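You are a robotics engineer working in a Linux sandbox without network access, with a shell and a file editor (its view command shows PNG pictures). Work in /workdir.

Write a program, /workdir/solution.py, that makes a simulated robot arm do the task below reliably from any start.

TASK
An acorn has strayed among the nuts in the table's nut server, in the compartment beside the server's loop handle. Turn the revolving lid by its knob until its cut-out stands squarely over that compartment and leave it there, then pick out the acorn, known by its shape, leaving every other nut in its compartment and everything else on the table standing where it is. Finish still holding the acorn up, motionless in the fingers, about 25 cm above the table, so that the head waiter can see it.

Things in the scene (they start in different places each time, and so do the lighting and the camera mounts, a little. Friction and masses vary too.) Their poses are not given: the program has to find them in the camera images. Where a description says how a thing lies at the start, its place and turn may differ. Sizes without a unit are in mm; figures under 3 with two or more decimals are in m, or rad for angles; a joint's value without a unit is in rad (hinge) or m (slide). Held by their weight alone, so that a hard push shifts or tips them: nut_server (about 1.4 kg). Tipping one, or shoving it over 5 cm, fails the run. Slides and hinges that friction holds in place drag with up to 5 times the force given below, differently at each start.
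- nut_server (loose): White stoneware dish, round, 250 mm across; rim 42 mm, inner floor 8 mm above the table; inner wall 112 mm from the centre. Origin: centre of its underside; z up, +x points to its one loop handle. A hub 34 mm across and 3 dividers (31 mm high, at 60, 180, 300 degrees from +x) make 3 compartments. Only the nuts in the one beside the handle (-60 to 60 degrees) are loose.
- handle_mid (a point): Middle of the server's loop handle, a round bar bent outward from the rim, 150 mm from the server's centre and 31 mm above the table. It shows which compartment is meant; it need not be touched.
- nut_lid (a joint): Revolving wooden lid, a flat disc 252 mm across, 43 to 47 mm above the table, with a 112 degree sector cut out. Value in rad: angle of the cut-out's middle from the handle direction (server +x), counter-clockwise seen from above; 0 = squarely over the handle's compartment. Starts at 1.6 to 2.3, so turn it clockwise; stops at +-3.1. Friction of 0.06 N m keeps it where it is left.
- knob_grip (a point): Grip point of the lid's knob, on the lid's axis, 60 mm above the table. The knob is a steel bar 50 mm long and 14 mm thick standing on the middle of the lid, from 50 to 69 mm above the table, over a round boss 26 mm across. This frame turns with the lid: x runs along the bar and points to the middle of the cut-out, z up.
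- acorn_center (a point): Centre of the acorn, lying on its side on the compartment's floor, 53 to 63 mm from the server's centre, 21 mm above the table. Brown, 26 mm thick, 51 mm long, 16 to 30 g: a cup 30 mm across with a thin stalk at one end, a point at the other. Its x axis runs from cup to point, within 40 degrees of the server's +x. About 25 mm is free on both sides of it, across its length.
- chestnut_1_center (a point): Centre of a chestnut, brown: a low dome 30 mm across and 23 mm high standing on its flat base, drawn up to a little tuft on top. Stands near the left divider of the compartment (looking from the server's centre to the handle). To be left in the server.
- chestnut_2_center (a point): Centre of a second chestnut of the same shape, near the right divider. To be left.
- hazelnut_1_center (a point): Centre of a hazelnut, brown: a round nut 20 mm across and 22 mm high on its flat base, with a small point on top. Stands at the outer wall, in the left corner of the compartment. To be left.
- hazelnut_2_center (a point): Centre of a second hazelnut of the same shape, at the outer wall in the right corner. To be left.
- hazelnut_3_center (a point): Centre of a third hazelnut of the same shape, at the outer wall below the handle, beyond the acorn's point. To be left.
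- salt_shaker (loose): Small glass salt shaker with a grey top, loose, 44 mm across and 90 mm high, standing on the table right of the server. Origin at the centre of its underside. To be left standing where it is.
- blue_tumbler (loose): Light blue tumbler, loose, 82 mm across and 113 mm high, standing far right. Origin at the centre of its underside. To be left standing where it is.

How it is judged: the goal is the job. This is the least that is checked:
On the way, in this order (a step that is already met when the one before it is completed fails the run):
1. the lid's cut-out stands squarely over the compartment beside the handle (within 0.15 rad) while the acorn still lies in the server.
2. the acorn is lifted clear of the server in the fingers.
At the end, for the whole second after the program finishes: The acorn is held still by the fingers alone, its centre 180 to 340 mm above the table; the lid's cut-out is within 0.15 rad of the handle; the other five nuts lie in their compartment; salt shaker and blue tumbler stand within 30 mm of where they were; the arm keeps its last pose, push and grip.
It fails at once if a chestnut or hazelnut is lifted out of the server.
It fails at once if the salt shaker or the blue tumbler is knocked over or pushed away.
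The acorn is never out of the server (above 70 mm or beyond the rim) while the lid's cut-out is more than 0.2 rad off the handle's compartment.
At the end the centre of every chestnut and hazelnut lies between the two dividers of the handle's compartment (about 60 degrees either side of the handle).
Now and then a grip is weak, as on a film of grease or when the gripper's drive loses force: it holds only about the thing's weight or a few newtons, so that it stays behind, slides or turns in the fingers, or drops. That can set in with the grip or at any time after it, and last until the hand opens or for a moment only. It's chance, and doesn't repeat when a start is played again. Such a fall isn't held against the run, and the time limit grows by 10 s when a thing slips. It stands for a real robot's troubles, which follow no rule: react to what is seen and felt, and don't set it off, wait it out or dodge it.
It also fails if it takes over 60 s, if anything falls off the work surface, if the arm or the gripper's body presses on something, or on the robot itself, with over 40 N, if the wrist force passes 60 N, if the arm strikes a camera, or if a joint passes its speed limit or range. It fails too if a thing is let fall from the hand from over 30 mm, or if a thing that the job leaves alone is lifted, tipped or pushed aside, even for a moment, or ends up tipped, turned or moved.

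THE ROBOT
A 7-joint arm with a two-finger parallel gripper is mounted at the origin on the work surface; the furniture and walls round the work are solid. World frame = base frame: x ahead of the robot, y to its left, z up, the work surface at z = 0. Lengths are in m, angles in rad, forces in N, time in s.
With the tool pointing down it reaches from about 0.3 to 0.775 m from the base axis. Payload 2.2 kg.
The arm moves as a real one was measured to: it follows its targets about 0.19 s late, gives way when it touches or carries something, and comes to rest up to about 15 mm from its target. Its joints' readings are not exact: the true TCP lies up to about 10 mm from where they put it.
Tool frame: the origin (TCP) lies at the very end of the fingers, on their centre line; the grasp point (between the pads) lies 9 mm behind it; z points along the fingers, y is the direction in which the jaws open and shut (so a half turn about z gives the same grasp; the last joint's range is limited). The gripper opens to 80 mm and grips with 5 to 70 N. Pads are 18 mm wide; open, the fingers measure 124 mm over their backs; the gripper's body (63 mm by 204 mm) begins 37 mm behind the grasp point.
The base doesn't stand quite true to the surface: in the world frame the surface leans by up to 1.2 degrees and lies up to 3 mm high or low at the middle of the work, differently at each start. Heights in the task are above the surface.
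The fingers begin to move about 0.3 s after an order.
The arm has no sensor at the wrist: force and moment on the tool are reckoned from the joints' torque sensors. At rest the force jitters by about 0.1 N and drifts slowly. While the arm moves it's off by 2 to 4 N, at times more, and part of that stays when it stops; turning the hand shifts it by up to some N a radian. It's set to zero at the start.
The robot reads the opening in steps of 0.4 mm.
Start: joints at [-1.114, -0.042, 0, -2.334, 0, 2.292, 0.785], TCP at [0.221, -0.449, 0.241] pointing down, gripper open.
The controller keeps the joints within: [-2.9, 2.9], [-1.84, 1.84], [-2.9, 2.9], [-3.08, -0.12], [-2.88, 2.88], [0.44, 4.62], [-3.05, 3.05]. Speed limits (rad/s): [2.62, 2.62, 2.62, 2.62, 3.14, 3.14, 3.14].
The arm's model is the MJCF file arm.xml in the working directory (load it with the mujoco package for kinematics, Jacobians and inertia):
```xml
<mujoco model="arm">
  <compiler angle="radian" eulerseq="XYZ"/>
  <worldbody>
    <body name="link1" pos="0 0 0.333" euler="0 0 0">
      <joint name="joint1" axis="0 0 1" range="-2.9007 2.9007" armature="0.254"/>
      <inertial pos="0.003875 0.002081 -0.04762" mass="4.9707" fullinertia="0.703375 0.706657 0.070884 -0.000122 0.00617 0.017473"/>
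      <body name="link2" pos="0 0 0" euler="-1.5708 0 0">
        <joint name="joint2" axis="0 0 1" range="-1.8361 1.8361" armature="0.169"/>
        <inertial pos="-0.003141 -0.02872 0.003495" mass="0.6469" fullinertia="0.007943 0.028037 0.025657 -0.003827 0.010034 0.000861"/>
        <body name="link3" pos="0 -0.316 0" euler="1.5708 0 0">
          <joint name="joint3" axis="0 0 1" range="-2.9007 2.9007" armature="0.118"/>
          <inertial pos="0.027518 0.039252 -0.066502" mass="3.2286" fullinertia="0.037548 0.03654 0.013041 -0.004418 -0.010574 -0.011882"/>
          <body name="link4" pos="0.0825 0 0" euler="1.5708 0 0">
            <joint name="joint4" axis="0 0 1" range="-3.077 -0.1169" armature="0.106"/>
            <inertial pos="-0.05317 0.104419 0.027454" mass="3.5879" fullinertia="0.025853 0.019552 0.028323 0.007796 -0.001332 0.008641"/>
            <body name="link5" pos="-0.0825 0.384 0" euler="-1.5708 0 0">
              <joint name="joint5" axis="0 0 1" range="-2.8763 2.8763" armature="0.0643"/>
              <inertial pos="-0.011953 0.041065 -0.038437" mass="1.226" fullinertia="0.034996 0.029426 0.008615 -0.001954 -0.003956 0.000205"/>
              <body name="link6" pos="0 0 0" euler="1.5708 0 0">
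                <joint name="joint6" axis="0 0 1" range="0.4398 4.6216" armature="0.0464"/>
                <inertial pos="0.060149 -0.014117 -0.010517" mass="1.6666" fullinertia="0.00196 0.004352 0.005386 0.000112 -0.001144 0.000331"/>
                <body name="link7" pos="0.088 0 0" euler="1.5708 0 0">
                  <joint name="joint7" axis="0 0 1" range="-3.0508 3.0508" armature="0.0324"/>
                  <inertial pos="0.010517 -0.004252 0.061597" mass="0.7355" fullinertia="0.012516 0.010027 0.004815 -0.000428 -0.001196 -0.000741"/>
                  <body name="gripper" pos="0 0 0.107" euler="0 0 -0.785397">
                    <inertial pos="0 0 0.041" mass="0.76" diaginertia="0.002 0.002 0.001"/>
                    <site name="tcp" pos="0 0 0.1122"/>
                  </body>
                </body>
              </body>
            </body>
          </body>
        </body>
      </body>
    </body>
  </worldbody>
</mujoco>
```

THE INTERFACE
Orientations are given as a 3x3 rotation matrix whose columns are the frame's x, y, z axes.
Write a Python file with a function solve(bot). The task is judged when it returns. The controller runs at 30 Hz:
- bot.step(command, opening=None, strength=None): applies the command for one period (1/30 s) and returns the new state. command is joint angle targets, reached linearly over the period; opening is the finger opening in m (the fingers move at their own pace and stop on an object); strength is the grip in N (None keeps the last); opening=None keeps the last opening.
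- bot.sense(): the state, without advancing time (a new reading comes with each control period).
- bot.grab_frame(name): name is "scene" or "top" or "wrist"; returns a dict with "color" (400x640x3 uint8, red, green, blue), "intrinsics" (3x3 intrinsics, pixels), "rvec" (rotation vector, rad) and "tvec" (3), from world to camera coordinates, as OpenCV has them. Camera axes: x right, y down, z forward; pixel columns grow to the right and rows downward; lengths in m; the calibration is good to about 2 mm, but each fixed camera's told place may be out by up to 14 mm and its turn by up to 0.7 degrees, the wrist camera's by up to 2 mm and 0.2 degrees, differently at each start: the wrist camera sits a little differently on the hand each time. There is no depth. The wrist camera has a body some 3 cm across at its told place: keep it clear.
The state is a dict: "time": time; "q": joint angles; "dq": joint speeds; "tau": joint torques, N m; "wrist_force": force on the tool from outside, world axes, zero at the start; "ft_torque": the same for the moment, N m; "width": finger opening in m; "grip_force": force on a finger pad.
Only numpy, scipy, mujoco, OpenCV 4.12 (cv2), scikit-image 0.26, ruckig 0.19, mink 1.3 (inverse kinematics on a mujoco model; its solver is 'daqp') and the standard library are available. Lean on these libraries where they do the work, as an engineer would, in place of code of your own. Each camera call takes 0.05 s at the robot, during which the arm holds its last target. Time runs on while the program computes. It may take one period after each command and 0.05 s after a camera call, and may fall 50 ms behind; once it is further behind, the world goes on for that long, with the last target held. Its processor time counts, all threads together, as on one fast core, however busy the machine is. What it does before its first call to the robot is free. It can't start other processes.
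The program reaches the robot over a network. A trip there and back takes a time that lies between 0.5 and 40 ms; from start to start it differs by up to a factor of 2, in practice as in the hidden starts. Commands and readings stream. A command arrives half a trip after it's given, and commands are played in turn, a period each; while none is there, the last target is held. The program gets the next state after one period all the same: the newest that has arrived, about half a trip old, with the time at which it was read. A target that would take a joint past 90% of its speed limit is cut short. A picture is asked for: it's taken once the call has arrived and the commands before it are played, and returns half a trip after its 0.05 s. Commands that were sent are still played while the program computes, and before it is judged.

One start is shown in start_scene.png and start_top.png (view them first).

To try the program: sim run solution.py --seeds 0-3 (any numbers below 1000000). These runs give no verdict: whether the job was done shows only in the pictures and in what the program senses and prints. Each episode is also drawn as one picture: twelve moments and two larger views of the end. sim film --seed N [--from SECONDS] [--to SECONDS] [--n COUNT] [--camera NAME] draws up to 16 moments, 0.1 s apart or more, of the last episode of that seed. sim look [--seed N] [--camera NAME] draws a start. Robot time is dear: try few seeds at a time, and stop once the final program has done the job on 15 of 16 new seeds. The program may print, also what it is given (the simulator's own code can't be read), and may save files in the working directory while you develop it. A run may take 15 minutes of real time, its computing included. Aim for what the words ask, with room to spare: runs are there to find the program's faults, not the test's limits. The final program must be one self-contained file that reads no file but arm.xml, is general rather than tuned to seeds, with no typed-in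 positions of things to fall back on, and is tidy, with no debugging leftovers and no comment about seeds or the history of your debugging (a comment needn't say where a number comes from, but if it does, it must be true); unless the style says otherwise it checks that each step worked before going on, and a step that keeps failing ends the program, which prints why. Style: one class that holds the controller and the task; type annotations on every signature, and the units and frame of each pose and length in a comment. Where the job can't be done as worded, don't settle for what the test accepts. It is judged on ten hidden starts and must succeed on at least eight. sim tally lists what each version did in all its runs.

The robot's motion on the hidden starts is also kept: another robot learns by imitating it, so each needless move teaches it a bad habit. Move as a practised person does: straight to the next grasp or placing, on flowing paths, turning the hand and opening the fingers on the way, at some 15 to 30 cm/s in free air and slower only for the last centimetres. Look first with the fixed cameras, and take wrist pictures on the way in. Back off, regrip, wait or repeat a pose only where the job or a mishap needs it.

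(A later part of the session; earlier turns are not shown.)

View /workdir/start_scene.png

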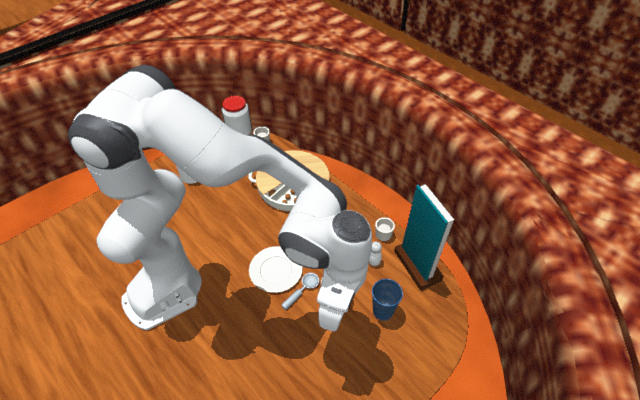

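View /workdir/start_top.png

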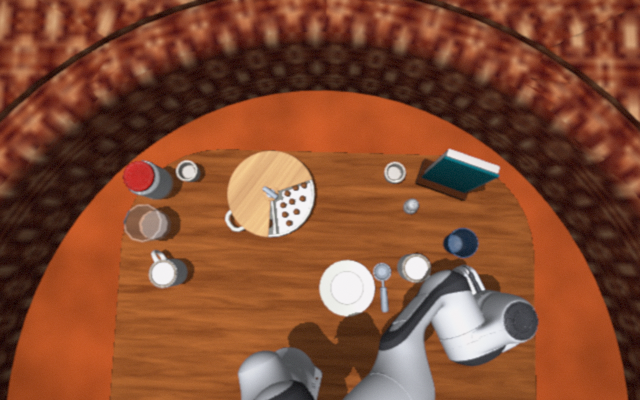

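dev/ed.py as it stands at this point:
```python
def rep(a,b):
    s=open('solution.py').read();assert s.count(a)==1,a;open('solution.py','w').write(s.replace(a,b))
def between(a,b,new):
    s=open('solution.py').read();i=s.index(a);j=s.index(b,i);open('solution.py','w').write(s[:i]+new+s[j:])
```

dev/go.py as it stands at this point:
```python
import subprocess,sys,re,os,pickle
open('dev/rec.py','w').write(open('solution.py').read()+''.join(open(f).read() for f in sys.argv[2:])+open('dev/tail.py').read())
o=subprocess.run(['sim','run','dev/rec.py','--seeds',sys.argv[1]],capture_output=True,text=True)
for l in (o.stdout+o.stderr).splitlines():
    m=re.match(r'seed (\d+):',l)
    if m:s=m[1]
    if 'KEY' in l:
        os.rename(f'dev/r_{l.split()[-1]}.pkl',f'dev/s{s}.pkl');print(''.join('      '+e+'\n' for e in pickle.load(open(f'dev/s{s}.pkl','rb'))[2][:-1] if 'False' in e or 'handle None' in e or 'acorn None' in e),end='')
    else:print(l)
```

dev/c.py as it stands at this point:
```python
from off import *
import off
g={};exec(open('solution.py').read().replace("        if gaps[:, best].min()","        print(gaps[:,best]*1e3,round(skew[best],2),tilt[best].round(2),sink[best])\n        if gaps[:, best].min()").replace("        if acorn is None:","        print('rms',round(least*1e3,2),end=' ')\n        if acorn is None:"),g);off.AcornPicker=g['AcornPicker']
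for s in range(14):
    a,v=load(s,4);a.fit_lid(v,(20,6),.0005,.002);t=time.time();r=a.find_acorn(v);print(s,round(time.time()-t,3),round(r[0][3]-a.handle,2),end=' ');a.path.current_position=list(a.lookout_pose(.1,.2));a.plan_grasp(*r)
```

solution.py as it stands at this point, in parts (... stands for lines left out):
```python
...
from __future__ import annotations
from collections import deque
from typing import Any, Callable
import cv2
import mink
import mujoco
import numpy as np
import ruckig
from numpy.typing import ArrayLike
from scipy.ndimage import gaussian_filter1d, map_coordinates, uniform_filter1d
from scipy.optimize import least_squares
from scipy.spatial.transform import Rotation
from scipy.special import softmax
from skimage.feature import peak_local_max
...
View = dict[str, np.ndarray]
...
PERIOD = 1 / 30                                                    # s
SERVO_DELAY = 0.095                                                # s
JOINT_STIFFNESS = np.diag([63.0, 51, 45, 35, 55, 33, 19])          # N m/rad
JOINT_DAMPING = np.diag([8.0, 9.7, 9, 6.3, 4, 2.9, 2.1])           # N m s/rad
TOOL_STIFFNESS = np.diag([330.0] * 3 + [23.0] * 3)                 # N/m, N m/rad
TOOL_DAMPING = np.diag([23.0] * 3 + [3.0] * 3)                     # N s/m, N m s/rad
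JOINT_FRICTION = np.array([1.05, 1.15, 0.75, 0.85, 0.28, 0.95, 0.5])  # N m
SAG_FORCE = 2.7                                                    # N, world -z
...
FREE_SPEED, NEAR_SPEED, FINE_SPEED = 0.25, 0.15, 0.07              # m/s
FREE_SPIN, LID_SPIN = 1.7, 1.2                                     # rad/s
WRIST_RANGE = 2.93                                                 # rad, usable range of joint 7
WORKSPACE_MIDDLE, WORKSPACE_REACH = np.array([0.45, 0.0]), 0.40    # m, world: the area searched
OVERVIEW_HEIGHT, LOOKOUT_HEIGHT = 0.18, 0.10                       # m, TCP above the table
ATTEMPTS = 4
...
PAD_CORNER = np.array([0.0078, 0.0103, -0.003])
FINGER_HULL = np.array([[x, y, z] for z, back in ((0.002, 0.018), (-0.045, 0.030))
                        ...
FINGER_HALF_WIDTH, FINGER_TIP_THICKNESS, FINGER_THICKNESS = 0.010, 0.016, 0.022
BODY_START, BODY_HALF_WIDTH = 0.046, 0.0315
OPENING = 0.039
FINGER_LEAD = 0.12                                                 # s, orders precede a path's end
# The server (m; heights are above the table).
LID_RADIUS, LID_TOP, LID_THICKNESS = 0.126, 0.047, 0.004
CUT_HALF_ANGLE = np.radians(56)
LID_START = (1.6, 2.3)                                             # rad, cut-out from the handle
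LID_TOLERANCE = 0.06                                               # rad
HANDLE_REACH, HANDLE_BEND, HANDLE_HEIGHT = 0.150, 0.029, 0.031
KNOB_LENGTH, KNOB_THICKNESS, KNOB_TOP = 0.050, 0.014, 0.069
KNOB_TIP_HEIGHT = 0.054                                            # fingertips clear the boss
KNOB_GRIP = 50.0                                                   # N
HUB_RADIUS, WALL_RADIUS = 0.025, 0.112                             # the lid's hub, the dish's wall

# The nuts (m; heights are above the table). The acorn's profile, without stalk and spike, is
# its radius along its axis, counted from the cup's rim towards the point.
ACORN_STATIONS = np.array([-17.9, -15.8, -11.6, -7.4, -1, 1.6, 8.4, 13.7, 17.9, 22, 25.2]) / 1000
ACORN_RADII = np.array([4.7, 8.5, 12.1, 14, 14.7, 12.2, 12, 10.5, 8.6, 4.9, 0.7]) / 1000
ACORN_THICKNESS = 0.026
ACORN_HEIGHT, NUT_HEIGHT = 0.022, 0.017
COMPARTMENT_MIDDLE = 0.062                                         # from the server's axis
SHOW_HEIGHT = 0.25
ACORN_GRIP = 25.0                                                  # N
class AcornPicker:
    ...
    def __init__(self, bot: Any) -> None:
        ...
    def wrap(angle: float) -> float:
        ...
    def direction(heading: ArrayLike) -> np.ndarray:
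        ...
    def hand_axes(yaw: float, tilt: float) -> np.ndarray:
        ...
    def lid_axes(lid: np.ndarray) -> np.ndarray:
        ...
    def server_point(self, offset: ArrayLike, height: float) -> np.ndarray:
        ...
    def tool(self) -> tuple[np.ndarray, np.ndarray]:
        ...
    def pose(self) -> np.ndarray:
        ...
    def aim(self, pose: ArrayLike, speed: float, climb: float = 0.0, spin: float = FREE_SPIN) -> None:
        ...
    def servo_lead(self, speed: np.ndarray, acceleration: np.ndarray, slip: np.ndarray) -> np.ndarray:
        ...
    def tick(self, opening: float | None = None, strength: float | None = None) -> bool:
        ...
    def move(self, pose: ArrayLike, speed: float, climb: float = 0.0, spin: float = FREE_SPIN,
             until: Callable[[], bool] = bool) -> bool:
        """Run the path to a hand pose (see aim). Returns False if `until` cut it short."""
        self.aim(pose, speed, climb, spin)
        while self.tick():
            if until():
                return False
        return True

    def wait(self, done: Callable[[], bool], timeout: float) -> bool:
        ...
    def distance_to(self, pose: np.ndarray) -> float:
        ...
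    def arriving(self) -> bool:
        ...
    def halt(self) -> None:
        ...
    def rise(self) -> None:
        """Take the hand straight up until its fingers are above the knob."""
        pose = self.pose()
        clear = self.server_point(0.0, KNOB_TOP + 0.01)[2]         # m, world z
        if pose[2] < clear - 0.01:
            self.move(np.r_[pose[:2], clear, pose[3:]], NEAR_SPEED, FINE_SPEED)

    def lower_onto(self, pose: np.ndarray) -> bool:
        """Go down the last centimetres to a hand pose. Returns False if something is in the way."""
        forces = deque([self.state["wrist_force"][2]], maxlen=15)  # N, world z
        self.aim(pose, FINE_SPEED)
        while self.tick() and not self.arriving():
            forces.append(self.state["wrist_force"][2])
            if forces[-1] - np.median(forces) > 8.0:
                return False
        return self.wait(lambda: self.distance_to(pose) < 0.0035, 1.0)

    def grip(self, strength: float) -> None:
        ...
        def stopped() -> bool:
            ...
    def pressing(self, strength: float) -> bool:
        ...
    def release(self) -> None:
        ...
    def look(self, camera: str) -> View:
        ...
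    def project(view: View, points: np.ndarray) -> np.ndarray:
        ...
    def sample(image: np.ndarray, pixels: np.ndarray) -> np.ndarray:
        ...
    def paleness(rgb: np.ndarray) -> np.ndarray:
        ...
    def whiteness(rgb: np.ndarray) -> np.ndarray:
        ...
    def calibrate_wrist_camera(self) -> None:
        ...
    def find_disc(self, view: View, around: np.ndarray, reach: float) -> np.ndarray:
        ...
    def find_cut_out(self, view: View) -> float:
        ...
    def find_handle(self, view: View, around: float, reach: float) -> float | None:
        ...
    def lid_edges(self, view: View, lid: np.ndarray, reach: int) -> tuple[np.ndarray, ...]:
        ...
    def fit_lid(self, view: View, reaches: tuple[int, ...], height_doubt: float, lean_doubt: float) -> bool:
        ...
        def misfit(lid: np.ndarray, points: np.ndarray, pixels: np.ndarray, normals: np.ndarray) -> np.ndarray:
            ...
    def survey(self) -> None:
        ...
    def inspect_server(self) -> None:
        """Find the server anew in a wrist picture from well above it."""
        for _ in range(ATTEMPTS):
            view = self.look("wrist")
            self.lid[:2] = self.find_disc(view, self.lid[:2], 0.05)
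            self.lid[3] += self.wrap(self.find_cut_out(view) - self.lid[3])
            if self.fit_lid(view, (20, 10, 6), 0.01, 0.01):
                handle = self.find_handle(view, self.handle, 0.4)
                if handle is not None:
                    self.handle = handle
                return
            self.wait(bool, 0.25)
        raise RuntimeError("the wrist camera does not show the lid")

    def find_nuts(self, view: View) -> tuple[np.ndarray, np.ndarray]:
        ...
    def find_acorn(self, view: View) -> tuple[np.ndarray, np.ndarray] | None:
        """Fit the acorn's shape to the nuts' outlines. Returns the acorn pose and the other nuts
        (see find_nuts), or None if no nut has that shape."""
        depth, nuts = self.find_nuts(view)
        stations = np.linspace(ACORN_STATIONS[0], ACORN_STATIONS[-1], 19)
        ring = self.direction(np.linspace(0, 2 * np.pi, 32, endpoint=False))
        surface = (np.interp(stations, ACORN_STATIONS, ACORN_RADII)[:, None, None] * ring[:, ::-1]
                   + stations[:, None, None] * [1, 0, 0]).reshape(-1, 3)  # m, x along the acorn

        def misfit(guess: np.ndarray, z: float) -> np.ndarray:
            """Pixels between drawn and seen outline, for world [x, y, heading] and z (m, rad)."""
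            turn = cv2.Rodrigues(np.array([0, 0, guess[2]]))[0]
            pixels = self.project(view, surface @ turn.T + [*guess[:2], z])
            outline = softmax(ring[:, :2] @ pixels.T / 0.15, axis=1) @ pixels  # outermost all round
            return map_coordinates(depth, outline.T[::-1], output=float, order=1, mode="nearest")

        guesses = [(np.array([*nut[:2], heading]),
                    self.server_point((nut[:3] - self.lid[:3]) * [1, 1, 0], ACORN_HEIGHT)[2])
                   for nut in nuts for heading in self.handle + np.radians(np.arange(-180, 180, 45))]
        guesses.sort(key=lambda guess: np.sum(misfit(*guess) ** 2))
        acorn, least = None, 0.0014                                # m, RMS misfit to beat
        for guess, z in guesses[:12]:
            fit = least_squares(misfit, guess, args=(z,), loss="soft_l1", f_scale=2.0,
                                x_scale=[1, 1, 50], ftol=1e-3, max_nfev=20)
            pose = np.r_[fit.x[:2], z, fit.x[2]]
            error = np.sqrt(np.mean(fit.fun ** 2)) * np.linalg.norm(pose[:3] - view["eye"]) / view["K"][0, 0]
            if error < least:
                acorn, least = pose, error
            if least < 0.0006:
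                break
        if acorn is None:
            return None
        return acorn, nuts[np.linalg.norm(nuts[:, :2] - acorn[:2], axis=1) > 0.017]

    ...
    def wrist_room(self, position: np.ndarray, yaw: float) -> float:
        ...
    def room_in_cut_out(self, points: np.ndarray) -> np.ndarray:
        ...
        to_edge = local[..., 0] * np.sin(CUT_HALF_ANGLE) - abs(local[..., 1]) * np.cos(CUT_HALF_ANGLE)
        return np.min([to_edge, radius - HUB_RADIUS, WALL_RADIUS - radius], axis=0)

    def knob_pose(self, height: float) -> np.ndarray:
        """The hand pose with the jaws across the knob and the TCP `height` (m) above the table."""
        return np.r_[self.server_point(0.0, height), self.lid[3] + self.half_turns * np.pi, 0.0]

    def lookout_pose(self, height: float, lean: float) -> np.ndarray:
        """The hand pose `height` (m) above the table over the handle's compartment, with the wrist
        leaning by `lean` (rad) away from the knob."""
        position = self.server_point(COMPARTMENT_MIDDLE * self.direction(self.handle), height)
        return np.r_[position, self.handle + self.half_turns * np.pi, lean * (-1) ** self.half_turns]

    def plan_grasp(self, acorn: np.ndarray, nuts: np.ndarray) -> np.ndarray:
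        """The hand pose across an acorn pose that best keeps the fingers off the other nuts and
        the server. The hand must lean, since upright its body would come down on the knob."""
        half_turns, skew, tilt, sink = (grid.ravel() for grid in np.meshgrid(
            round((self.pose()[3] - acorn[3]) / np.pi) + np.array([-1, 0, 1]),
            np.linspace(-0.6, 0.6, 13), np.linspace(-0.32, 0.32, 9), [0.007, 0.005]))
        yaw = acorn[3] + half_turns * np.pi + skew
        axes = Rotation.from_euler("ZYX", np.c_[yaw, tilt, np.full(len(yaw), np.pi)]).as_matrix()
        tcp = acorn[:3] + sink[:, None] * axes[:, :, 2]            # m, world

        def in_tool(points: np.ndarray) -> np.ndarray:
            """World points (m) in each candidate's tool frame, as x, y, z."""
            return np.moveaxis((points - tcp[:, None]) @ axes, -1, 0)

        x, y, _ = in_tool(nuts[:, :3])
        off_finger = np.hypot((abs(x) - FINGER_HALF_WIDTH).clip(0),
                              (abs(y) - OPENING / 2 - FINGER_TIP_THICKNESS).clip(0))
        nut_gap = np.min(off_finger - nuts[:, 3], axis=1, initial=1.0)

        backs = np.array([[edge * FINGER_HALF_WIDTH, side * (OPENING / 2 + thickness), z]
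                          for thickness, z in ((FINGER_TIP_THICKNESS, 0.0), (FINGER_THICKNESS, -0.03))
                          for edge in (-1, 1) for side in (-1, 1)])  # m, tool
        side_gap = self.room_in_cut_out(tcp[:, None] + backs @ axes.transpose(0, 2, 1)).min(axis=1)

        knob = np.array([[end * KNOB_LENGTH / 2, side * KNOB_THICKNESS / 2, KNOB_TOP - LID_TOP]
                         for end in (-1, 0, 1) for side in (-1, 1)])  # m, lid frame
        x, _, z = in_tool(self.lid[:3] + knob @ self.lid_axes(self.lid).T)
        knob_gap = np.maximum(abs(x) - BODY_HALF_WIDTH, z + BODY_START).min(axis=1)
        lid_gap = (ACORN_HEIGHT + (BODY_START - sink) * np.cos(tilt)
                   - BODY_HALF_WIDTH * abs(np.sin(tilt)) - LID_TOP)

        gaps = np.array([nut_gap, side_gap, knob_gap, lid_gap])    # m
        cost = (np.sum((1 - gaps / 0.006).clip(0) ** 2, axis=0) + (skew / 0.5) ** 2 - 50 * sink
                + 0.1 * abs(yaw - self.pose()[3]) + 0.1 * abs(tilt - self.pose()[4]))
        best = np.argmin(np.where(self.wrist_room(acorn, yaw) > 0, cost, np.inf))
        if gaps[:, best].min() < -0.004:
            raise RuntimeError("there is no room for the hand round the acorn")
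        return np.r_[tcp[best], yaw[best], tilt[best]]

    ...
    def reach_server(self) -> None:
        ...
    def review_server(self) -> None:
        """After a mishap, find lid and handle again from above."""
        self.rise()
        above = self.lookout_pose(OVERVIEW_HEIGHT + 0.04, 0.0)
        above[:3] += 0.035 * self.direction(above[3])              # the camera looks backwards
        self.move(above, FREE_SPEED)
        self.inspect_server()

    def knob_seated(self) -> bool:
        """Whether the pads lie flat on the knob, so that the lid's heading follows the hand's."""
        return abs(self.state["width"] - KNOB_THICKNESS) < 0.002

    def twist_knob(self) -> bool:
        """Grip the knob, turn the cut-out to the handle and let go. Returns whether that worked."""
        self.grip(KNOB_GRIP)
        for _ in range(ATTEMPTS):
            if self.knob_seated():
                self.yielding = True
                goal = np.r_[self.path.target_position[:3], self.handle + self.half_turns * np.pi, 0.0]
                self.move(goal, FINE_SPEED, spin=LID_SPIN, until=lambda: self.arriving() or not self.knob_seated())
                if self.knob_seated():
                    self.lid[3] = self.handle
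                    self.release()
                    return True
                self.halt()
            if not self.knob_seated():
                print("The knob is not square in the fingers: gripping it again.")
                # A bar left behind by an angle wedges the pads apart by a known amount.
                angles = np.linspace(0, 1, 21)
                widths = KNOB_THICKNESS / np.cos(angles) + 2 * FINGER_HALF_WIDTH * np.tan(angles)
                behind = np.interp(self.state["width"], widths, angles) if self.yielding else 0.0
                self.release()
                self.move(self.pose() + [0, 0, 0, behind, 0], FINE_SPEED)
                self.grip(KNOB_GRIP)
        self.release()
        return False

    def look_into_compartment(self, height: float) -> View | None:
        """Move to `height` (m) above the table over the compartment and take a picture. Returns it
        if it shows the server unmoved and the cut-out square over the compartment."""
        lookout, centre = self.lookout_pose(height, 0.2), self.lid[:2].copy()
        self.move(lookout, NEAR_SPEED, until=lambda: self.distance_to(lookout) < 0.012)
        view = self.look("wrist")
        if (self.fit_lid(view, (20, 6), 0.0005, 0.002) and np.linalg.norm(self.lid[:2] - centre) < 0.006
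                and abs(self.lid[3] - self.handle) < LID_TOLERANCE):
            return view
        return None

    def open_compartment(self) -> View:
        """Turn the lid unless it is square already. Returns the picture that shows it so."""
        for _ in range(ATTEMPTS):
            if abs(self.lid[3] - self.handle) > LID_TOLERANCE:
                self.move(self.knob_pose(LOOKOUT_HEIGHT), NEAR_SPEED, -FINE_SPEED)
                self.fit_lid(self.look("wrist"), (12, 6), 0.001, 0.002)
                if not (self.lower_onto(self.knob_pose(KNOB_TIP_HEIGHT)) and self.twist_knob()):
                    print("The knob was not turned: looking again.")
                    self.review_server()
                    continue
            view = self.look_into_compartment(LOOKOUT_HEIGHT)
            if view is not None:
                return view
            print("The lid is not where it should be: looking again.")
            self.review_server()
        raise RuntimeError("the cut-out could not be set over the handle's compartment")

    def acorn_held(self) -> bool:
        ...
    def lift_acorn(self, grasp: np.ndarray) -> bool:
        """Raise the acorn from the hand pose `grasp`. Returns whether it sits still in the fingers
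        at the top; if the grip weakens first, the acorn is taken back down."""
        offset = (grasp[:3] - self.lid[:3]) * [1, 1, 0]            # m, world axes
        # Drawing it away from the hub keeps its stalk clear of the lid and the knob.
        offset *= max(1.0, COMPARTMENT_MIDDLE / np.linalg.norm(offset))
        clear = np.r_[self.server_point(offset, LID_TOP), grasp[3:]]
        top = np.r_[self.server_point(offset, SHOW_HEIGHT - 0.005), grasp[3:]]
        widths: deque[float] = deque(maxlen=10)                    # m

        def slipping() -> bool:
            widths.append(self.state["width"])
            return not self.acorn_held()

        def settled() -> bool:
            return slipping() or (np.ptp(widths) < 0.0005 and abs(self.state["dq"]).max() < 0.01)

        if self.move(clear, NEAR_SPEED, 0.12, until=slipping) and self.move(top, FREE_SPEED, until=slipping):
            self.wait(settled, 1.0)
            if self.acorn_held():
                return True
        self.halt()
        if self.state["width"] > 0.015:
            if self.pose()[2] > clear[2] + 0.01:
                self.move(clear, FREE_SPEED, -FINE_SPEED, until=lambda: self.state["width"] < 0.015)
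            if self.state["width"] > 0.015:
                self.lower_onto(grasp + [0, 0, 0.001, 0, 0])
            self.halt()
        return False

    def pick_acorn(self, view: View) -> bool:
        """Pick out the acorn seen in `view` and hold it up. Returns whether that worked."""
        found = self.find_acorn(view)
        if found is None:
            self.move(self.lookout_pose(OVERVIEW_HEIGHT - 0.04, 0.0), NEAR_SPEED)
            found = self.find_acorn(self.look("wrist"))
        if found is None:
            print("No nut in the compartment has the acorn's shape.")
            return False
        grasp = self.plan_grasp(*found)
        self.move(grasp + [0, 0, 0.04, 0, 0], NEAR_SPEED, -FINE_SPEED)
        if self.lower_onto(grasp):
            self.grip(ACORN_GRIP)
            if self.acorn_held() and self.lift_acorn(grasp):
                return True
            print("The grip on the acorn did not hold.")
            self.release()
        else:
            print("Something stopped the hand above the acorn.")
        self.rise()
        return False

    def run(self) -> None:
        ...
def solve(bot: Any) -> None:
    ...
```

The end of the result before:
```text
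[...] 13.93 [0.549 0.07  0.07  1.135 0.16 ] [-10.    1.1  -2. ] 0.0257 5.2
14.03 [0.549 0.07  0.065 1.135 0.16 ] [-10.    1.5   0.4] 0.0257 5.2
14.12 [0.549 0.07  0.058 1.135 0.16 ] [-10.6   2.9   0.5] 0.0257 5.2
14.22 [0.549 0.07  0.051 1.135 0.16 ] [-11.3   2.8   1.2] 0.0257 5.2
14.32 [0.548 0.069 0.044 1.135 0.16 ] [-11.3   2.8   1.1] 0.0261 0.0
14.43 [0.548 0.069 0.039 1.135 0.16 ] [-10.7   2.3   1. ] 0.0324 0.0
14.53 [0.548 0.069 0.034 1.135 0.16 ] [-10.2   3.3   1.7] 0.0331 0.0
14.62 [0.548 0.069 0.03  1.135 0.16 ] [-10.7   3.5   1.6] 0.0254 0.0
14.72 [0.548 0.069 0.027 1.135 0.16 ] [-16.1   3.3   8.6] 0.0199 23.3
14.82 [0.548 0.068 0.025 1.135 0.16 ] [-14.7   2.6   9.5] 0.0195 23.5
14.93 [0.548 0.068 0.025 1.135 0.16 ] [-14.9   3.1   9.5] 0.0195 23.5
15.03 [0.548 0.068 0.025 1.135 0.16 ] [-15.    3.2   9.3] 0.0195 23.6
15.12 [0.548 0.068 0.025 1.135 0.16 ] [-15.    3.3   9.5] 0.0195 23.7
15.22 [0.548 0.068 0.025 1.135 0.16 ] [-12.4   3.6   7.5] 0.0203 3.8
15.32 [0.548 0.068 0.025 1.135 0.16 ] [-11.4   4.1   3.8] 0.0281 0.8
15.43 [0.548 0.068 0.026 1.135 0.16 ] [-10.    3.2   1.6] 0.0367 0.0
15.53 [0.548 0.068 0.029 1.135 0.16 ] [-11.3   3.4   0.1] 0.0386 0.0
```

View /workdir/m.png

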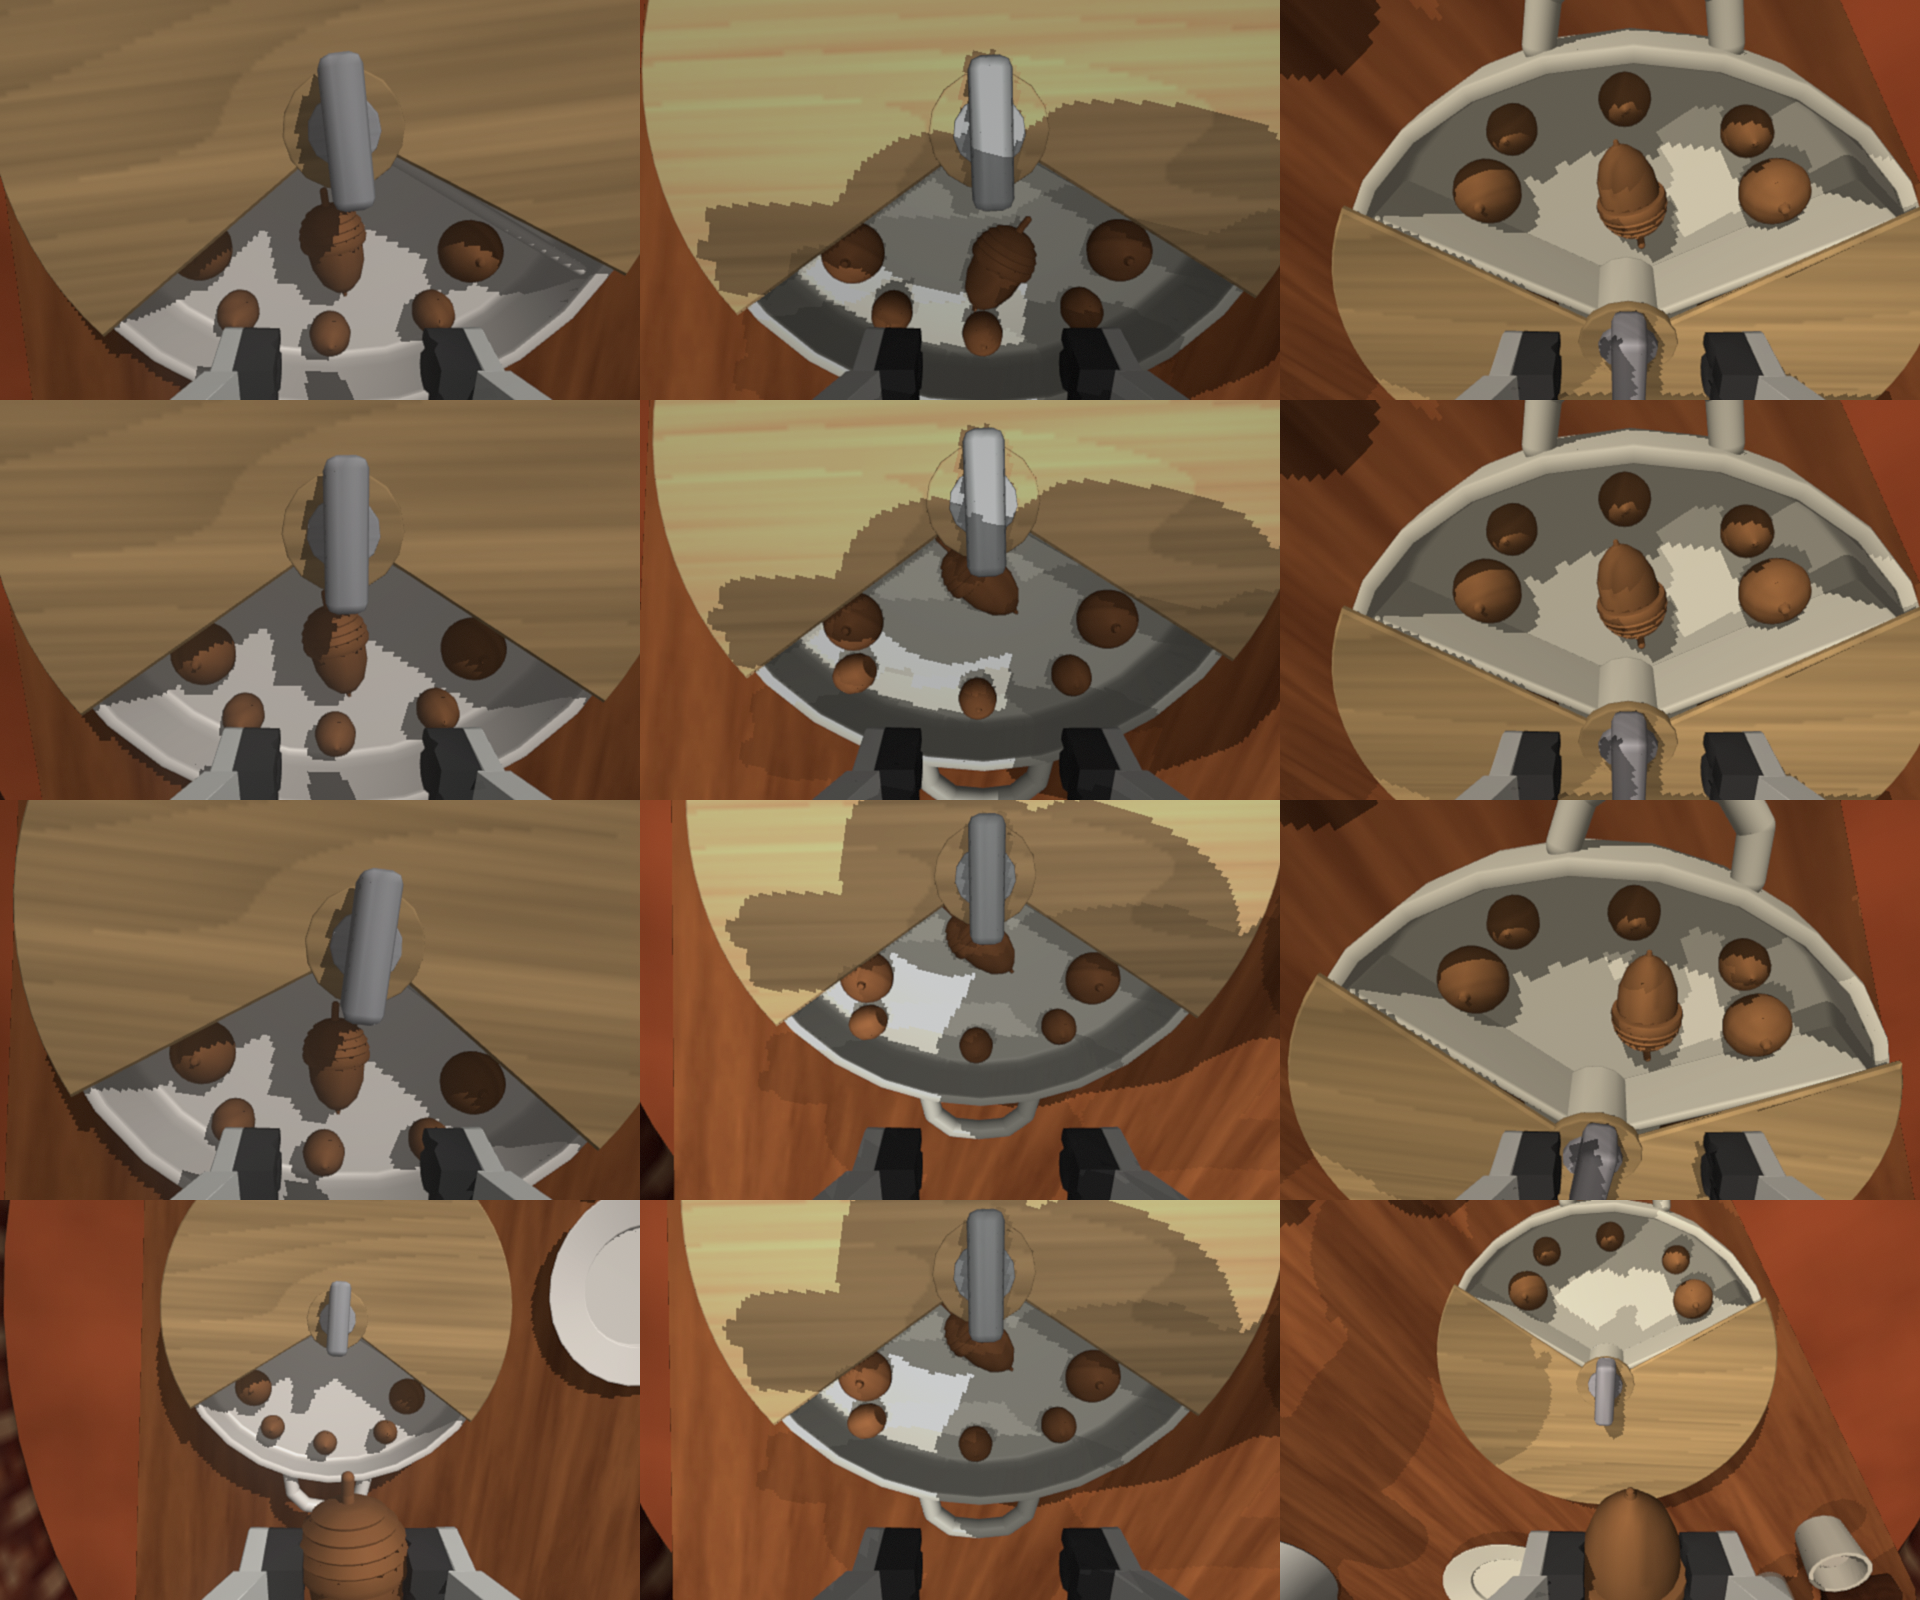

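```bash
cd /workdir; PYTHONPATH=dev python - <<'E'
from ed import *
rep("until: Callable[[], bool] = bool)","until: Callable[[], bool] = lambda: False)")
rep("self.wait(bool, 0.25)","self.wait(lambda: False, 0.25)")
rep("KNOB_TIP_HEIGHT = 0.054","""KNOB_CORNERS = np.array([[end * KNOB_LENGTH / 2, side * KNOB_THICKNESS / 2, KNOB_TOP - LID_TOP]
                         for end in (-1, 0, 1) for side in (-1, 1)])  # its top face, lid frame
KNOB_TIP_HEIGHT = 0.054""")
between("    def knob_seated","    def twist_knob",'''    def knob_seated(self) -> bool:
        """Whether the pads press flat on the knob, so that the lid's heading follows the hand's."""
        return -0.002 < self.state["width"] - KNOB_THICKNESS < 0.0007 and self.pressing(KNOB_GRIP)

''')
rep("The knob is not square in the fingers","The knob is not firm in the fingers")
rep('''        stations = np.linspace(ACORN''','''        # The knob may hide part of an outline, so a mismatch behind it counts for little.
        knob = self.lid[:3] + np.r_[KNOB_CORNERS, KNOB_CORNERS * [1, 1, 0]] @ self.lid_axes(self.lid).T
        hidden = cv2.convexHull(self.project(view, knob).astype(np.int32))
        depth *= cv2.blur(cv2.fillConvexPoly(np.ones_like(depth), hidden, 0.1), (3, 3))
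        stations = np.linspace(ACORN''')
between("    def lookout_pose","    def plan_grasp",'''    def lookout_pose(self, height: float, lean: float, back: float) -> np.ndarray:
        """The hand pose `height` (m) above the table over the handle's compartment, with the wrist
        leaning by `lean` (rad) away from the knob. If the camera rides on the knob's side of the
        hand, the pose is `back` (m) further out, to see past the knob."""
        radius = COMPARTMENT_MIDDLE + back * (self.half_turns % 2)  # m, from the server's axis
        position = self.server_point(radius * self.direction(self.handle), height)
        return np.r_[position, self.handle + self.half_turns * np.pi, lean * (-1) ** self.half_turns]

''')
rep("self.lookout_pose(OVERVIEW_HEIGHT + 0.04, 0.0)","self.lookout_pose(OVERVIEW_HEIGHT + 0.04, 0.0, 0.0)")
rep("self.lookout_pose(height, 0.2)","self.lookout_pose(LOOKOUT_HEIGHT, 0.22, 0.012)")
rep("self.lookout_pose(OVERVIEW_HEIGHT - 0.04, 0.0)","self.lookout_pose(LOOKOUT_HEIGHT + 0.03, 0.1, 0.06)")
rep('''self, height: float) -> View | None:
        """Move to `height` (m) above the table over the compartment and take a picture. Returns it
        if it shows the server unmoved and the cut-out square over the compartment."""''','''self) -> View | None:
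        """Move over the compartment and take a picture. Returns it if it shows the server unmoved
        and the cut-out square over the compartment."""''')
rep("self.look_into_compartment(LOOKOUT_HEIGHT)","self.look_into_compartment()")
rep('''                self.fit_lid(self.look("wrist"), (12, 6), 0.001, 0.002)
''','''                # A closer look; if the outline is not matched, the overview's lid pose stands.
                self.fit_lid(self.look("wrist"), (12, 6), 0.001, 0.002)
''')
between("        half_turns, skew, tilt, sink","        def in_tool",'''        # Candidates differ in the hand's turn from the acorn's axis and its tilt (rad), and in
        # the TCP's offset from the acorn (m, tool axes).
        half_turns, skew, tilt, along, aside, sink = (grid.ravel() for grid in np.meshgrid(
            round((self.pose()[3] - acorn[3]) / np.pi) + np.array([-1, 0, 1]),
            np.linspace(-0.6, 0.6, 13), [-0.32, -0.24, -0.16, 0.0, 0.16, 0.24, 0.32],
            [-0.003, 0.0, 0.003], [-0.0015, 0.0, 0.0015], [0.007, 0.005]))
        yaw = acorn[3] + half_turns * np.pi + skew
        axes = Rotation.from_euler("ZYX", np.c_[yaw, tilt, np.full(len(yaw), np.pi)]).as_matrix()
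        tcp = acorn[:3] + np.einsum("nij,nj->ni", axes, np.c_[along, aside, sink])  # m, world

''')
rep("off_finger - nuts[:, 3], axis","off_finger - 1.1 * nuts[:, 3], axis")
rep("        nut_gap = np.min","        # A nut is a little wider than the circle that fits inside its outline.\n        nut_gap = np.min")
between("        knob = np.array([[end","        knob_gap","        x, _, z = in_tool(self.lid[:3] + KNOB_CORNERS @ self.lid_axes(self.lid).T)\n")
between("        lid_gap = (","        return np.r_[tcp[best]",'''        lid_gap = (ACORN_HEIGHT + tcp[:, 2] - acorn[2] + BODY_START * np.cos(tilt)
                   - BODY_HALF_WIDTH * abs(np.sin(tilt)) - LID_TOP)

        gaps = np.array([nut_gap, side_gap, knob_gap, lid_gap])    # m
        crowding = np.sum((1 - gaps / 0.006).clip(0) ** 2, axis=0)
        off_centre = (skew / 0.45) ** 2 + (along / 0.009) ** 2 + (aside / 0.005) ** 2 - sink / 0.02
        detour = 0.1 * (abs(yaw - self.pose()[3]) + abs(tilt - self.pose()[4]))
        best = np.argmin(np.where(self.wrist_room(acorn, yaw) > 0, crowding + off_centre + detour, np.inf))
        if gaps[:, best].min() < -0.005:
            raise RuntimeError("there is no room for the hand round the acorn")
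''')
between("        if self.move(clear, NEAR_SPEED, 0.12","    def pick_acorn",'''        def lost() -> bool:
            return self.state["width"] < 0.6 * ACORN_THICKNESS

        self.move(clear, NEAR_SPEED, 0.12, until=slipping)
        for _ in range(ATTEMPTS):
            if self.acorn_held() and self.move(top, FREE_SPEED, until=slipping):
                self.wait(settled, 1.0)
                if self.acorn_held():
                    return True
            self.halt()
            if not self.acorn_held():
                break
        if not lost() and self.pose()[2] > clear[2] + 0.01:
            self.move(clear, FREE_SPEED, -FINE_SPEED, until=lost)
        if not lost():
            self.lower_onto(grasp + [0, 0, 0.001, 0, 0], until=lost)
        self.halt()
        return False

''')
rep('''self, pose: np.ndarray) -> bool:
        """Go down the last centimetres to a hand pose. Returns False if something is in the way."""''','''self, pose: np.ndarray, until: Callable[[], bool] = lambda: False) -> bool:
        """Go down the last centimetres to a hand pose. Returns False if something is in the way
        or `until` cut it short."""''')
rep("if forces[-1] - np.median(forces) > 8.0:","if forces[-1] - np.median(forces) > 8.0 or until():")
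E
sed -i 's/lookout_pose(.1,.2)/lookout_pose(.1,.2,0)/; s/sink\[best\])/along[best],aside[best],sink[best])/; s/for s in range(14):/for s,k in [(s,4) for s in [*range(14),20,21,22,23]]+[(20,-2),(23,-2),(22,-3)]:/; s/load(s,4)/load(s,k)/' dev/c.py; python dev/c.py 2>&1| tail -32
```

```text
rms 0.38 0 0.023 -0.0 [ 8.1505 21.5057 13.2591  8.4833] 0.0 0.16 0.0 0.0 0.007
rms 0.23 1 0.016 0.04 [ 6.5515 14.1274  7.3358  8.4833] 0.0 -0.16 0.0 0.0 0.007
rms 0.32 2 0.02 -0.24 [ 7.9147 15.54   10.7745  8.4833] 0.0 0.16 0.0 0.0 0.007
rms 0.25 3 0.017 0.26 [ 6.8808 11.4531  6.7971  5.3945] 0.0 -0.24 0.0 0.0 0.007
rms 0.38 4 0.018 0.42 [8.4522 7.1222 6.473  5.3945] 0.0 0.24 0.0 0.0 0.007
rms 0.38 5 0.02 -0.52 [ 7.3729 12.4378  6.9814  5.3945] 0.1 0.24 0.0 0.0 0.007
rms 0.34 6 0.015 0.18 [ 4.8218 12.335   6.7982  8.4833] 0.0 -0.16 0.0 0.0 0.007
rms 0.27 7 0.017 0.36 [ 4.1086 19.1439  8.5245  8.9613] -0.2 0.16 -0.003 -0.0015 0.007
rms 0.23 8 0.019 -0.42 [ 6.9605 12.9652  5.9797  5.3945] 0.1 -0.24 0.0 0.0 0.007
rms 0.36 9 0.02 -0.53 [ 4.0132 12.2126  6.3385  5.3945] 0.1 -0.24 0.0 -0.0015 0.007
rms 0.38 10 0.019 -0.09 [ 7.292  16.6776  8.3475  5.3945] 0.0 0.24 0.0 0.0 0.007
rms 0.29 11 0.021 0.46 [ 2.6611 10.824   6.8764  5.3945] 0.0 0.24 0.0 -0.0015 0.007
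rms 0.27 12 0.018 0.43 [ 8.8132 13.6036  6.3767  5.3945] -0.1 0.24 0.0 0.0 0.007
rms 0.31 13 0.017 0.47 [ 6.4662 10.8864  6.3689  8.4833] 0.0 0.16 0.0 0.0 0.007
rms 0.28 20 0.015 0.17 [11.6228  8.7142  5.1378  5.3945] -0.1 -0.24 0.0 0.0 0.007
rms 0.29 21 0.016 0.53 [ 7.8669 12.2295  6.8965  5.3945] 0.0 0.24 0.0 0.0 0.007
rms 0.28 22 0.017 -0.51 [ 2.0826 10.8818  4.6409  5.3945] 0.0 -0.24 0.0 -0.0015 0.007
rms 0.35 23 0.02 0.21 [ 5.6415 17.9522  8.9201  8.4833] 0.0 0.16 0.0 0.0 0.007
rms 0.31 20 0.016 0.13 [ 9.6987 12.9335  4.6085  5.3945] -0.1 -0.24 0.0 0.0 0.007
rms 0.4 23 0.023 0.25 [ 2.8151 16.8453 15.9988  5.3945] -0.2 0.24 0.0 -0.0015 0.007
rms 1.4 Traceback (most recent call last):
  File "/workdir/dev/c.py", line 5, in <module>
    a,v=load(s,k);a.fit_lid(v,(20,6),.0005,.002);t=time.time();r=a.find_acorn(v);print(s,round(time.time()-t,3),round(r[0][3]-a.handle,2),end=' ');a.path.current_position=list(a.lookout_pose(.1,.2,0));a.plan_grasp(*r)
                                                                                                                      ~^^^
TypeError: 'NoneType' object is not subscriptable
```

```bash
cd /workdir; python dev/go.py 20 dev/i1.py dev/inject.py; python dev/go.py 22,24 dev/i3.py dev/inject.py; awk 'length>112{print FILENAME": "FNR": "length}' solution.py; sed -n '1,85p;/-- task/,$p' solution.py
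```

```text
seed 20: ran (21.55 s)
  peaks (forces smoothed over 0.04 s; joint_speed as a share of its limit): {'wrist_N': 6.13, 'joint_speed': 0.4}
  printed:
    The knob is not firm in the fingers: gripping it again.
    The grip on the acorn did not hold.
    The lid is square over the compartment and the acorn is held up.
    END t=19.2 z=0.243 drift=0.09 dq=0.007 w=0.0257 lid=True None turns=-1 acorn [52. -3.] 0.18 nuts 5 [2.6 1.2 2.1 2.6 2.2]
      1.68 find_handle None 3.497993050470821 cpu=0.000
seed 20 drawn, picture: /workdir/pics/film_28_20.png
1 run
seed 22: ran (22.47 s)
  peaks (forces smoothed over 0.04 s; joint_speed as a share of its limit): {'wrist_N': 6.0, 'joint_speed': 0.44}
  printed:
    The knob is not firm in the fingers: gripping it again.
    The grip on the acorn did not hold.
    The lid is square over the compartment and the acorn is held up.
    END t=20.1 z=0.244 drift=0.07 dq=0.013 w=0.0254 lid=True -0.039 turns=-1 acorn [63.  5.] -0.53 nuts 5 [1.4 0.4 1.1 0.8 1.4]
      1.65 find_handle None 3.748465220167757 cpu=0.000
seed 24: ran (22.36 s, 0.05 s of it while the program computed)
  peaks (forces smoothed over 0.04 s; joint_speed as a share of its limit): {'wrist_N': 6.14, 'joint_speed': 0.38}
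  printed:
    The knob is not firm in the fingers: gripping it again.
    The grip on the acorn did not hold.
    No nut in the compartment has the acorn's shape.
    No nut in the compartment has the acorn's shape.
    No nut in the compartment has the acorn's shape.
    Stopped: the acorn could not be picked out.
    END t=19.9 z=0.132 drift=1.00 dq=0.016 w=0.0390 lid=True 0.01 turns=-1 acorn [58.  6.] 0.24 nuts 5 [18.8  0.4  0.7  1.6  0.9]
      2.17 find_handle None 3.583510539675812 cpu=0.000
      15.93 find_acorn None  cpu=0.072
      16.78 find_acorn None  cpu=0.075
      17.48 find_acorn None  cpu=0.079
      18.39 find_acorn None  cpu=0.085
      19.08 find_acorn None  cpu=0.088
      19.94 find_acorn None  cpu=0.086
seed 22 drawn, picture: /workdir/pics/film_30_22.png
seed 24 drawn, picture: /workdir/pics/film_30_24.png
2 run
solution.py: 393: 114
solution.py: 471: 116
solution.py: 472: 113
solution.py: 622: 115
"""Turn the nut server's lid over the handle's compartment, pick out the acorn and hold it up.

Units are m, rad, N and s, and pixels where said. Frames:
  world  the arm's base frame, z up
  tool   origin at the TCP, z along the fingers, y across the jaws
  lid    origin at the middle of the lid's top face, x to the middle of the cut-out, z up
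A hand pose is [x, y, z, yaw, tilt]: the TCP in the world (m), the heading of tool x (rad) and
the lean of the wrist towards that heading (rad; 0 = fingers straight down).
A lid pose is [x, y, z, heading, roll, pitch]: the lid frame in the world (m, rad).
An acorn pose is [x, y, z, heading]: the middle of the cup's rim in the world (m) and the
direction from cup to point (rad).
"""
from __future__ import annotations

from collections import deque
from typing import Any, Callable

import cv2
import mink
import mujoco
import numpy as np
import ruckig
from numpy.typing import ArrayLike
from scipy.ndimage import gaussian_filter1d, map_coordinates, uniform_filter1d
from scipy.optimize import least_squares
from scipy.spatial.transform import Rotation
from scipy.special import softmax
from skimage.feature import peak_local_max

# A picture: "rgb" (float image), "K" (intrinsics, pixels), "R" (rotation, world to camera),
# "eye" (camera centre, world, m) and "clear" (1 where no finger hides the scene).
View = dict[str, np.ndarray]

# The arm's servo, fitted to its recorded response.
PERIOD = 1 / 30                                                    # s
SERVO_DELAY = 0.095                                                # s
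JOINT_STIFFNESS = np.diag([63.0, 51, 45, 35, 55, 33, 19])          # N m/rad
JOINT_DAMPING = np.diag([8.0, 9.7, 9, 6.3, 4, 2.9, 2.1])           # N m s/rad
TOOL_STIFFNESS = np.diag([330.0] * 3 + [23.0] * 3)                 # N/m, N m/rad
TOOL_DAMPING = np.diag([23.0] * 3 + [3.0] * 3)                     # N s/m, N m s/rad
JOINT_FRICTION = np.array([1.05, 1.15, 0.75, 0.85, 0.28, 0.95, 0.5])  # N m
SAG_FORCE = 2.7                                                    # N, world -z

# Motion.
FREE_SPEED, NEAR_SPEED, FINE_SPEED = 0.25, 0.15, 0.07              # m/s
FREE_SPIN, LID_SPIN = 1.7, 1.2                                     # rad/s
WRIST_RANGE = 2.93                                                 # rad, usable range of joint 7
WORKSPACE_MIDDLE, WORKSPACE_REACH = np.array([0.45, 0.0]), 0.40    # m, world: the area searched
OVERVIEW_HEIGHT, LOOKOUT_HEIGHT = 0.18, 0.10                       # m, TCP above the table
ATTEMPTS = 4

# The hand (m, tool frame). PAD_CORNER is the outer tip corner of a black pad on the camera's
# side, with y counted from the pad's gripping face.
PAD_CORNER = np.array([0.0078, 0.0103, -0.003])
FINGER_HULL = np.array([[x, y, z] for z, back in ((0.002, 0.018), (-0.045, 0.030))
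                        for x in (-0.012, 0.012) for y in (-0.002, back)])  # encloses a finger
FINGER_HALF_WIDTH, FINGER_TIP_THICKNESS, FINGER_THICKNESS = 0.010, 0.016, 0.022
BODY_START, BODY_HALF_WIDTH = 0.046, 0.0315
OPENING = 0.039
FINGER_LEAD = 0.12                                                 # s, orders precede a path's end

# The server (m; heights are above the table).
LID_RADIUS, LID_TOP, LID_THICKNESS = 0.126, 0.047, 0.004
CUT_HALF_ANGLE = np.radians(56)
LID_START = (1.6, 2.3)                                             # rad, cut-out from the handle
LID_TOLERANCE = 0.06                                               # rad
HANDLE_REACH, HANDLE_BEND, HANDLE_HEIGHT = 0.150, 0.029, 0.031
KNOB_LENGTH, KNOB_THICKNESS, KNOB_TOP = 0.050, 0.014, 0.069
KNOB_CORNERS = np.array([[end * KNOB_LENGTH / 2, side * KNOB_THICKNESS / 2, KNOB_TOP - LID_TOP]
                         for end in (-1, 0, 1) for side in (-1, 1)])  # its top face, lid frame
KNOB_TIP_HEIGHT = 0.054                                            # fingertips clear the boss
KNOB_GRIP = 50.0                                                   # N
HUB_RADIUS, WALL_RADIUS = 0.025, 0.112                             # the lid's hub, the dish's wall

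# The nuts (m; heights are above the table). The acorn's profile, without stalk and spike, is
# its radius along its axis, counted from the cup's rim towards the point.
ACORN_STATIONS = np.array([-17.9, -15.8, -11.6, -7.4, -1, 1.6, 8.4, 13.7, 17.9, 22, 25.2]) / 1000
ACORN_RADII = np.array([4.7, 8.5, 12.1, 14, 14.7, 12.2, 12, 10.5, 8.6, 4.9, 0.7]) / 1000
ACORN_THICKNESS = 0.026
ACORN_HEIGHT, NUT_HEIGHT = 0.022, 0.017
COMPARTMENT_MIDDLE = 0.062                                         # from the server's axis
SHOW_HEIGHT = 0.25
ACORN_GRIP = 25.0                                                  # N


    # ---------------------------------------------------------------------- task

    def reach_server(self) -> None:
        """Fly over the knob, with the hand the way round that leaves the wrist most room."""
        headings = np.array([self.lid[3], self.handle - 0.2])      # rad, world: first and last
        self.half_turns = max(range(-4, 4), key=lambda n: self.wrist_room(self.lid, headings + n * np.pi).min())
        above = self.knob_pose(OVERVIEW_HEIGHT)
        self.aim(above, FREE_SPEED)
        self.tick(OPENING)
        self.move(above, FREE_SPEED, until=lambda: self.distance_to(above) < 0.05)
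        self.inspect_server()

    def review_server(self) -> None:
        """After a mishap, find lid and handle again from above."""
        self.rise()
        above = self.lookout_pose(OVERVIEW_HEIGHT + 0.04, 0.0, 0.0)
        above[:3] += 0.035 * self.direction(above[3])              # the camera looks backwards
        self.move(above, FREE_SPEED)
        self.inspect_server()

    def knob_seated(self) -> bool:
        """Whether the pads press flat on the knob, so that the lid's heading follows the hand's."""
        return -0.002 < self.state["width"] - KNOB_THICKNESS < 0.0007 and self.pressing(KNOB_GRIP)

    def twist_knob(self) -> bool:
        """Grip the knob, turn the cut-out to the handle and let go. Returns whether that worked."""
        self.grip(KNOB_GRIP)
        for _ in range(ATTEMPTS):
            if self.knob_seated():
                self.yielding = True
                goal = np.r_[self.path.target_position[:3], self.handle + self.half_turns * np.pi, 0.0]
                self.move(goal, FINE_SPEED, spin=LID_SPIN, until=lambda: self.arriving() or not self.knob_seated())
                if self.knob_seated():
                    self.lid[3] = self.handle
                    self.release()
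                    return True
                self.halt()
            if not self.knob_seated():
                print("The knob is not firm in the fingers: gripping it again.")
                # A bar left behind by an angle wedges the pads apart by a known amount.
                angles = np.linspace(0, 1, 21)
                widths = KNOB_THICKNESS / np.cos(angles) + 2 * FINGER_HALF_WIDTH * np.tan(angles)
                behind = np.interp(self.state["width"], widths, angles) if self.yielding else 0.0
                self.release()
                self.move(self.pose() + [0, 0, 0, behind, 0], FINE_SPEED)
                self.grip(KNOB_GRIP)
        self.release()
        return False

    def look_into_compartment(self) -> View | None:
        """Move over the compartment and take a picture. Returns it if it shows the server unmoved
        and the cut-out square over the compartment."""
        lookout, centre = self.lookout_pose(LOOKOUT_HEIGHT, 0.22, 0.012), self.lid[:2].copy()
        self.move(lookout, NEAR_SPEED, until=lambda: self.distance_to(lookout) < 0.012)
        view = self.look("wrist")
        if (self.fit_lid(view, (20, 6), 0.0005, 0.002) and np.linalg.norm(self.lid[:2] - centre) < 0.006
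                and abs(self.lid[3] - self.handle) < LID_TOLERANCE):
            return view
        return None

    def open_compartment(self) -> View:
        """Turn the lid unless it is square already. Returns the picture that shows it so."""
        for _ in range(ATTEMPTS):
            if abs(self.lid[3] - self.handle) > LID_TOLERANCE:
                self.move(self.knob_pose(LOOKOUT_HEIGHT), NEAR_SPEED, -FINE_SPEED)
                # A closer look; if the outline is not matched, the overview's lid pose stands.
                self.fit_lid(self.look("wrist"), (12, 6), 0.001, 0.002)
                if not (self.lower_onto(self.knob_pose(KNOB_TIP_HEIGHT)) and self.twist_knob()):
                    print("The knob was not turned: looking again.")
                    self.review_server()
                    continue
            view = self.look_into_compartment()
            if view is not None:
                return view
            print("The lid is not where it should be: looking again.")
            self.review_server()
        raise RuntimeError("the cut-out could not be set over the handle's compartment")

    def acorn_held(self) -> bool:
        """Whether the fingers press firmly on something as thick as the acorn."""
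        return -0.003 < self.state["width"] - ACORN_THICKNESS < 0.010 and self.pressing(ACORN_GRIP)

    def lift_acorn(self, grasp: np.ndarray) -> bool:
        """Raise the acorn from the hand pose `grasp`. Returns whether it sits still in the fingers
        at the top; if the grip weakens first, the acorn is taken back down."""
        offset = (grasp[:3] - self.lid[:3]) * [1, 1, 0]            # m, world axes
        # Drawing it away from the hub keeps its stalk clear of the lid and the knob.
        offset *= max(1.0, COMPARTMENT_MIDDLE / np.linalg.norm(offset))
        clear = np.r_[self.server_point(offset, LID_TOP), grasp[3:]]
        top = np.r_[self.server_point(offset, SHOW_HEIGHT - 0.005), grasp[3:]]
        widths: deque[float] = deque(maxlen=10)                    # m

        def slipping() -> bool:
            widths.append(self.state["width"])
            return not self.acorn_held()

        def settled() -> bool:
            return slipping() or (np.ptp(widths) < 0.0005 and abs(self.state["dq"]).max() < 0.01)

        def lost() -> bool:
            return self.state["width"] < 0.6 * ACORN_THICKNESS

        self.move(clear, NEAR_SPEED, 0.12, until=slipping)
        for _ in range(ATTEMPTS):
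            if self.acorn_held() and self.move(top, FREE_SPEED, until=slipping):
                self.wait(settled, 1.0)
                if self.acorn_held():
                    return True
            self.halt()
            if not self.acorn_held():
                break
        if not lost() and self.pose()[2] > clear[2] + 0.01:
            self.move(clear, FREE_SPEED, -FINE_SPEED, until=lost)
        if not lost():
            self.lower_onto(grasp + [0, 0, 0.001, 0, 0], until=lost)
        self.halt()
        return False

    def pick_acorn(self, view: View) -> bool:
        """Pick out the acorn seen in `view` and hold it up. Returns whether that worked."""
        found = self.find_acorn(view)
        if found is None:
            self.move(self.lookout_pose(LOOKOUT_HEIGHT + 0.03, 0.1, 0.06), NEAR_SPEED)
            found = self.find_acorn(self.look("wrist"))
        if found is None:
            print("No nut in the compartment has the acorn's shape.")
            return False
        grasp = self.plan_grasp(*found)
        self.move(grasp + [0, 0, 0.04, 0, 0], NEAR_SPEED, -FINE_SPEED)
        if self.lower_onto(grasp):
            self.grip(ACORN_GRIP)
            if self.acorn_held() and self.lift_acorn(grasp):
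                return True
            print("The grip on the acorn did not hold.")
            self.release()
        else:
            print("Something stopped the hand above the acorn.")
        self.rise()
        return False

    def run(self) -> None:
        """Do the whole job; raises RuntimeError if a step keeps failing."""
        self.survey()
        self.calibrate_wrist_camera()
        self.reach_server()
        for _ in range(ATTEMPTS):
            if self.pick_acorn(self.open_compartment()):
                print("The lid is square over the compartment and the acorn is held up.")
                return
        raise RuntimeError("the acorn could not be picked out")


def solve(bot: Any) -> None:
    """Do the task, or print why it was given up."""
    try:
        AcornPicker(bot).run()
    except RuntimeError as error:
        print(f"Stopped: {error}.")
```

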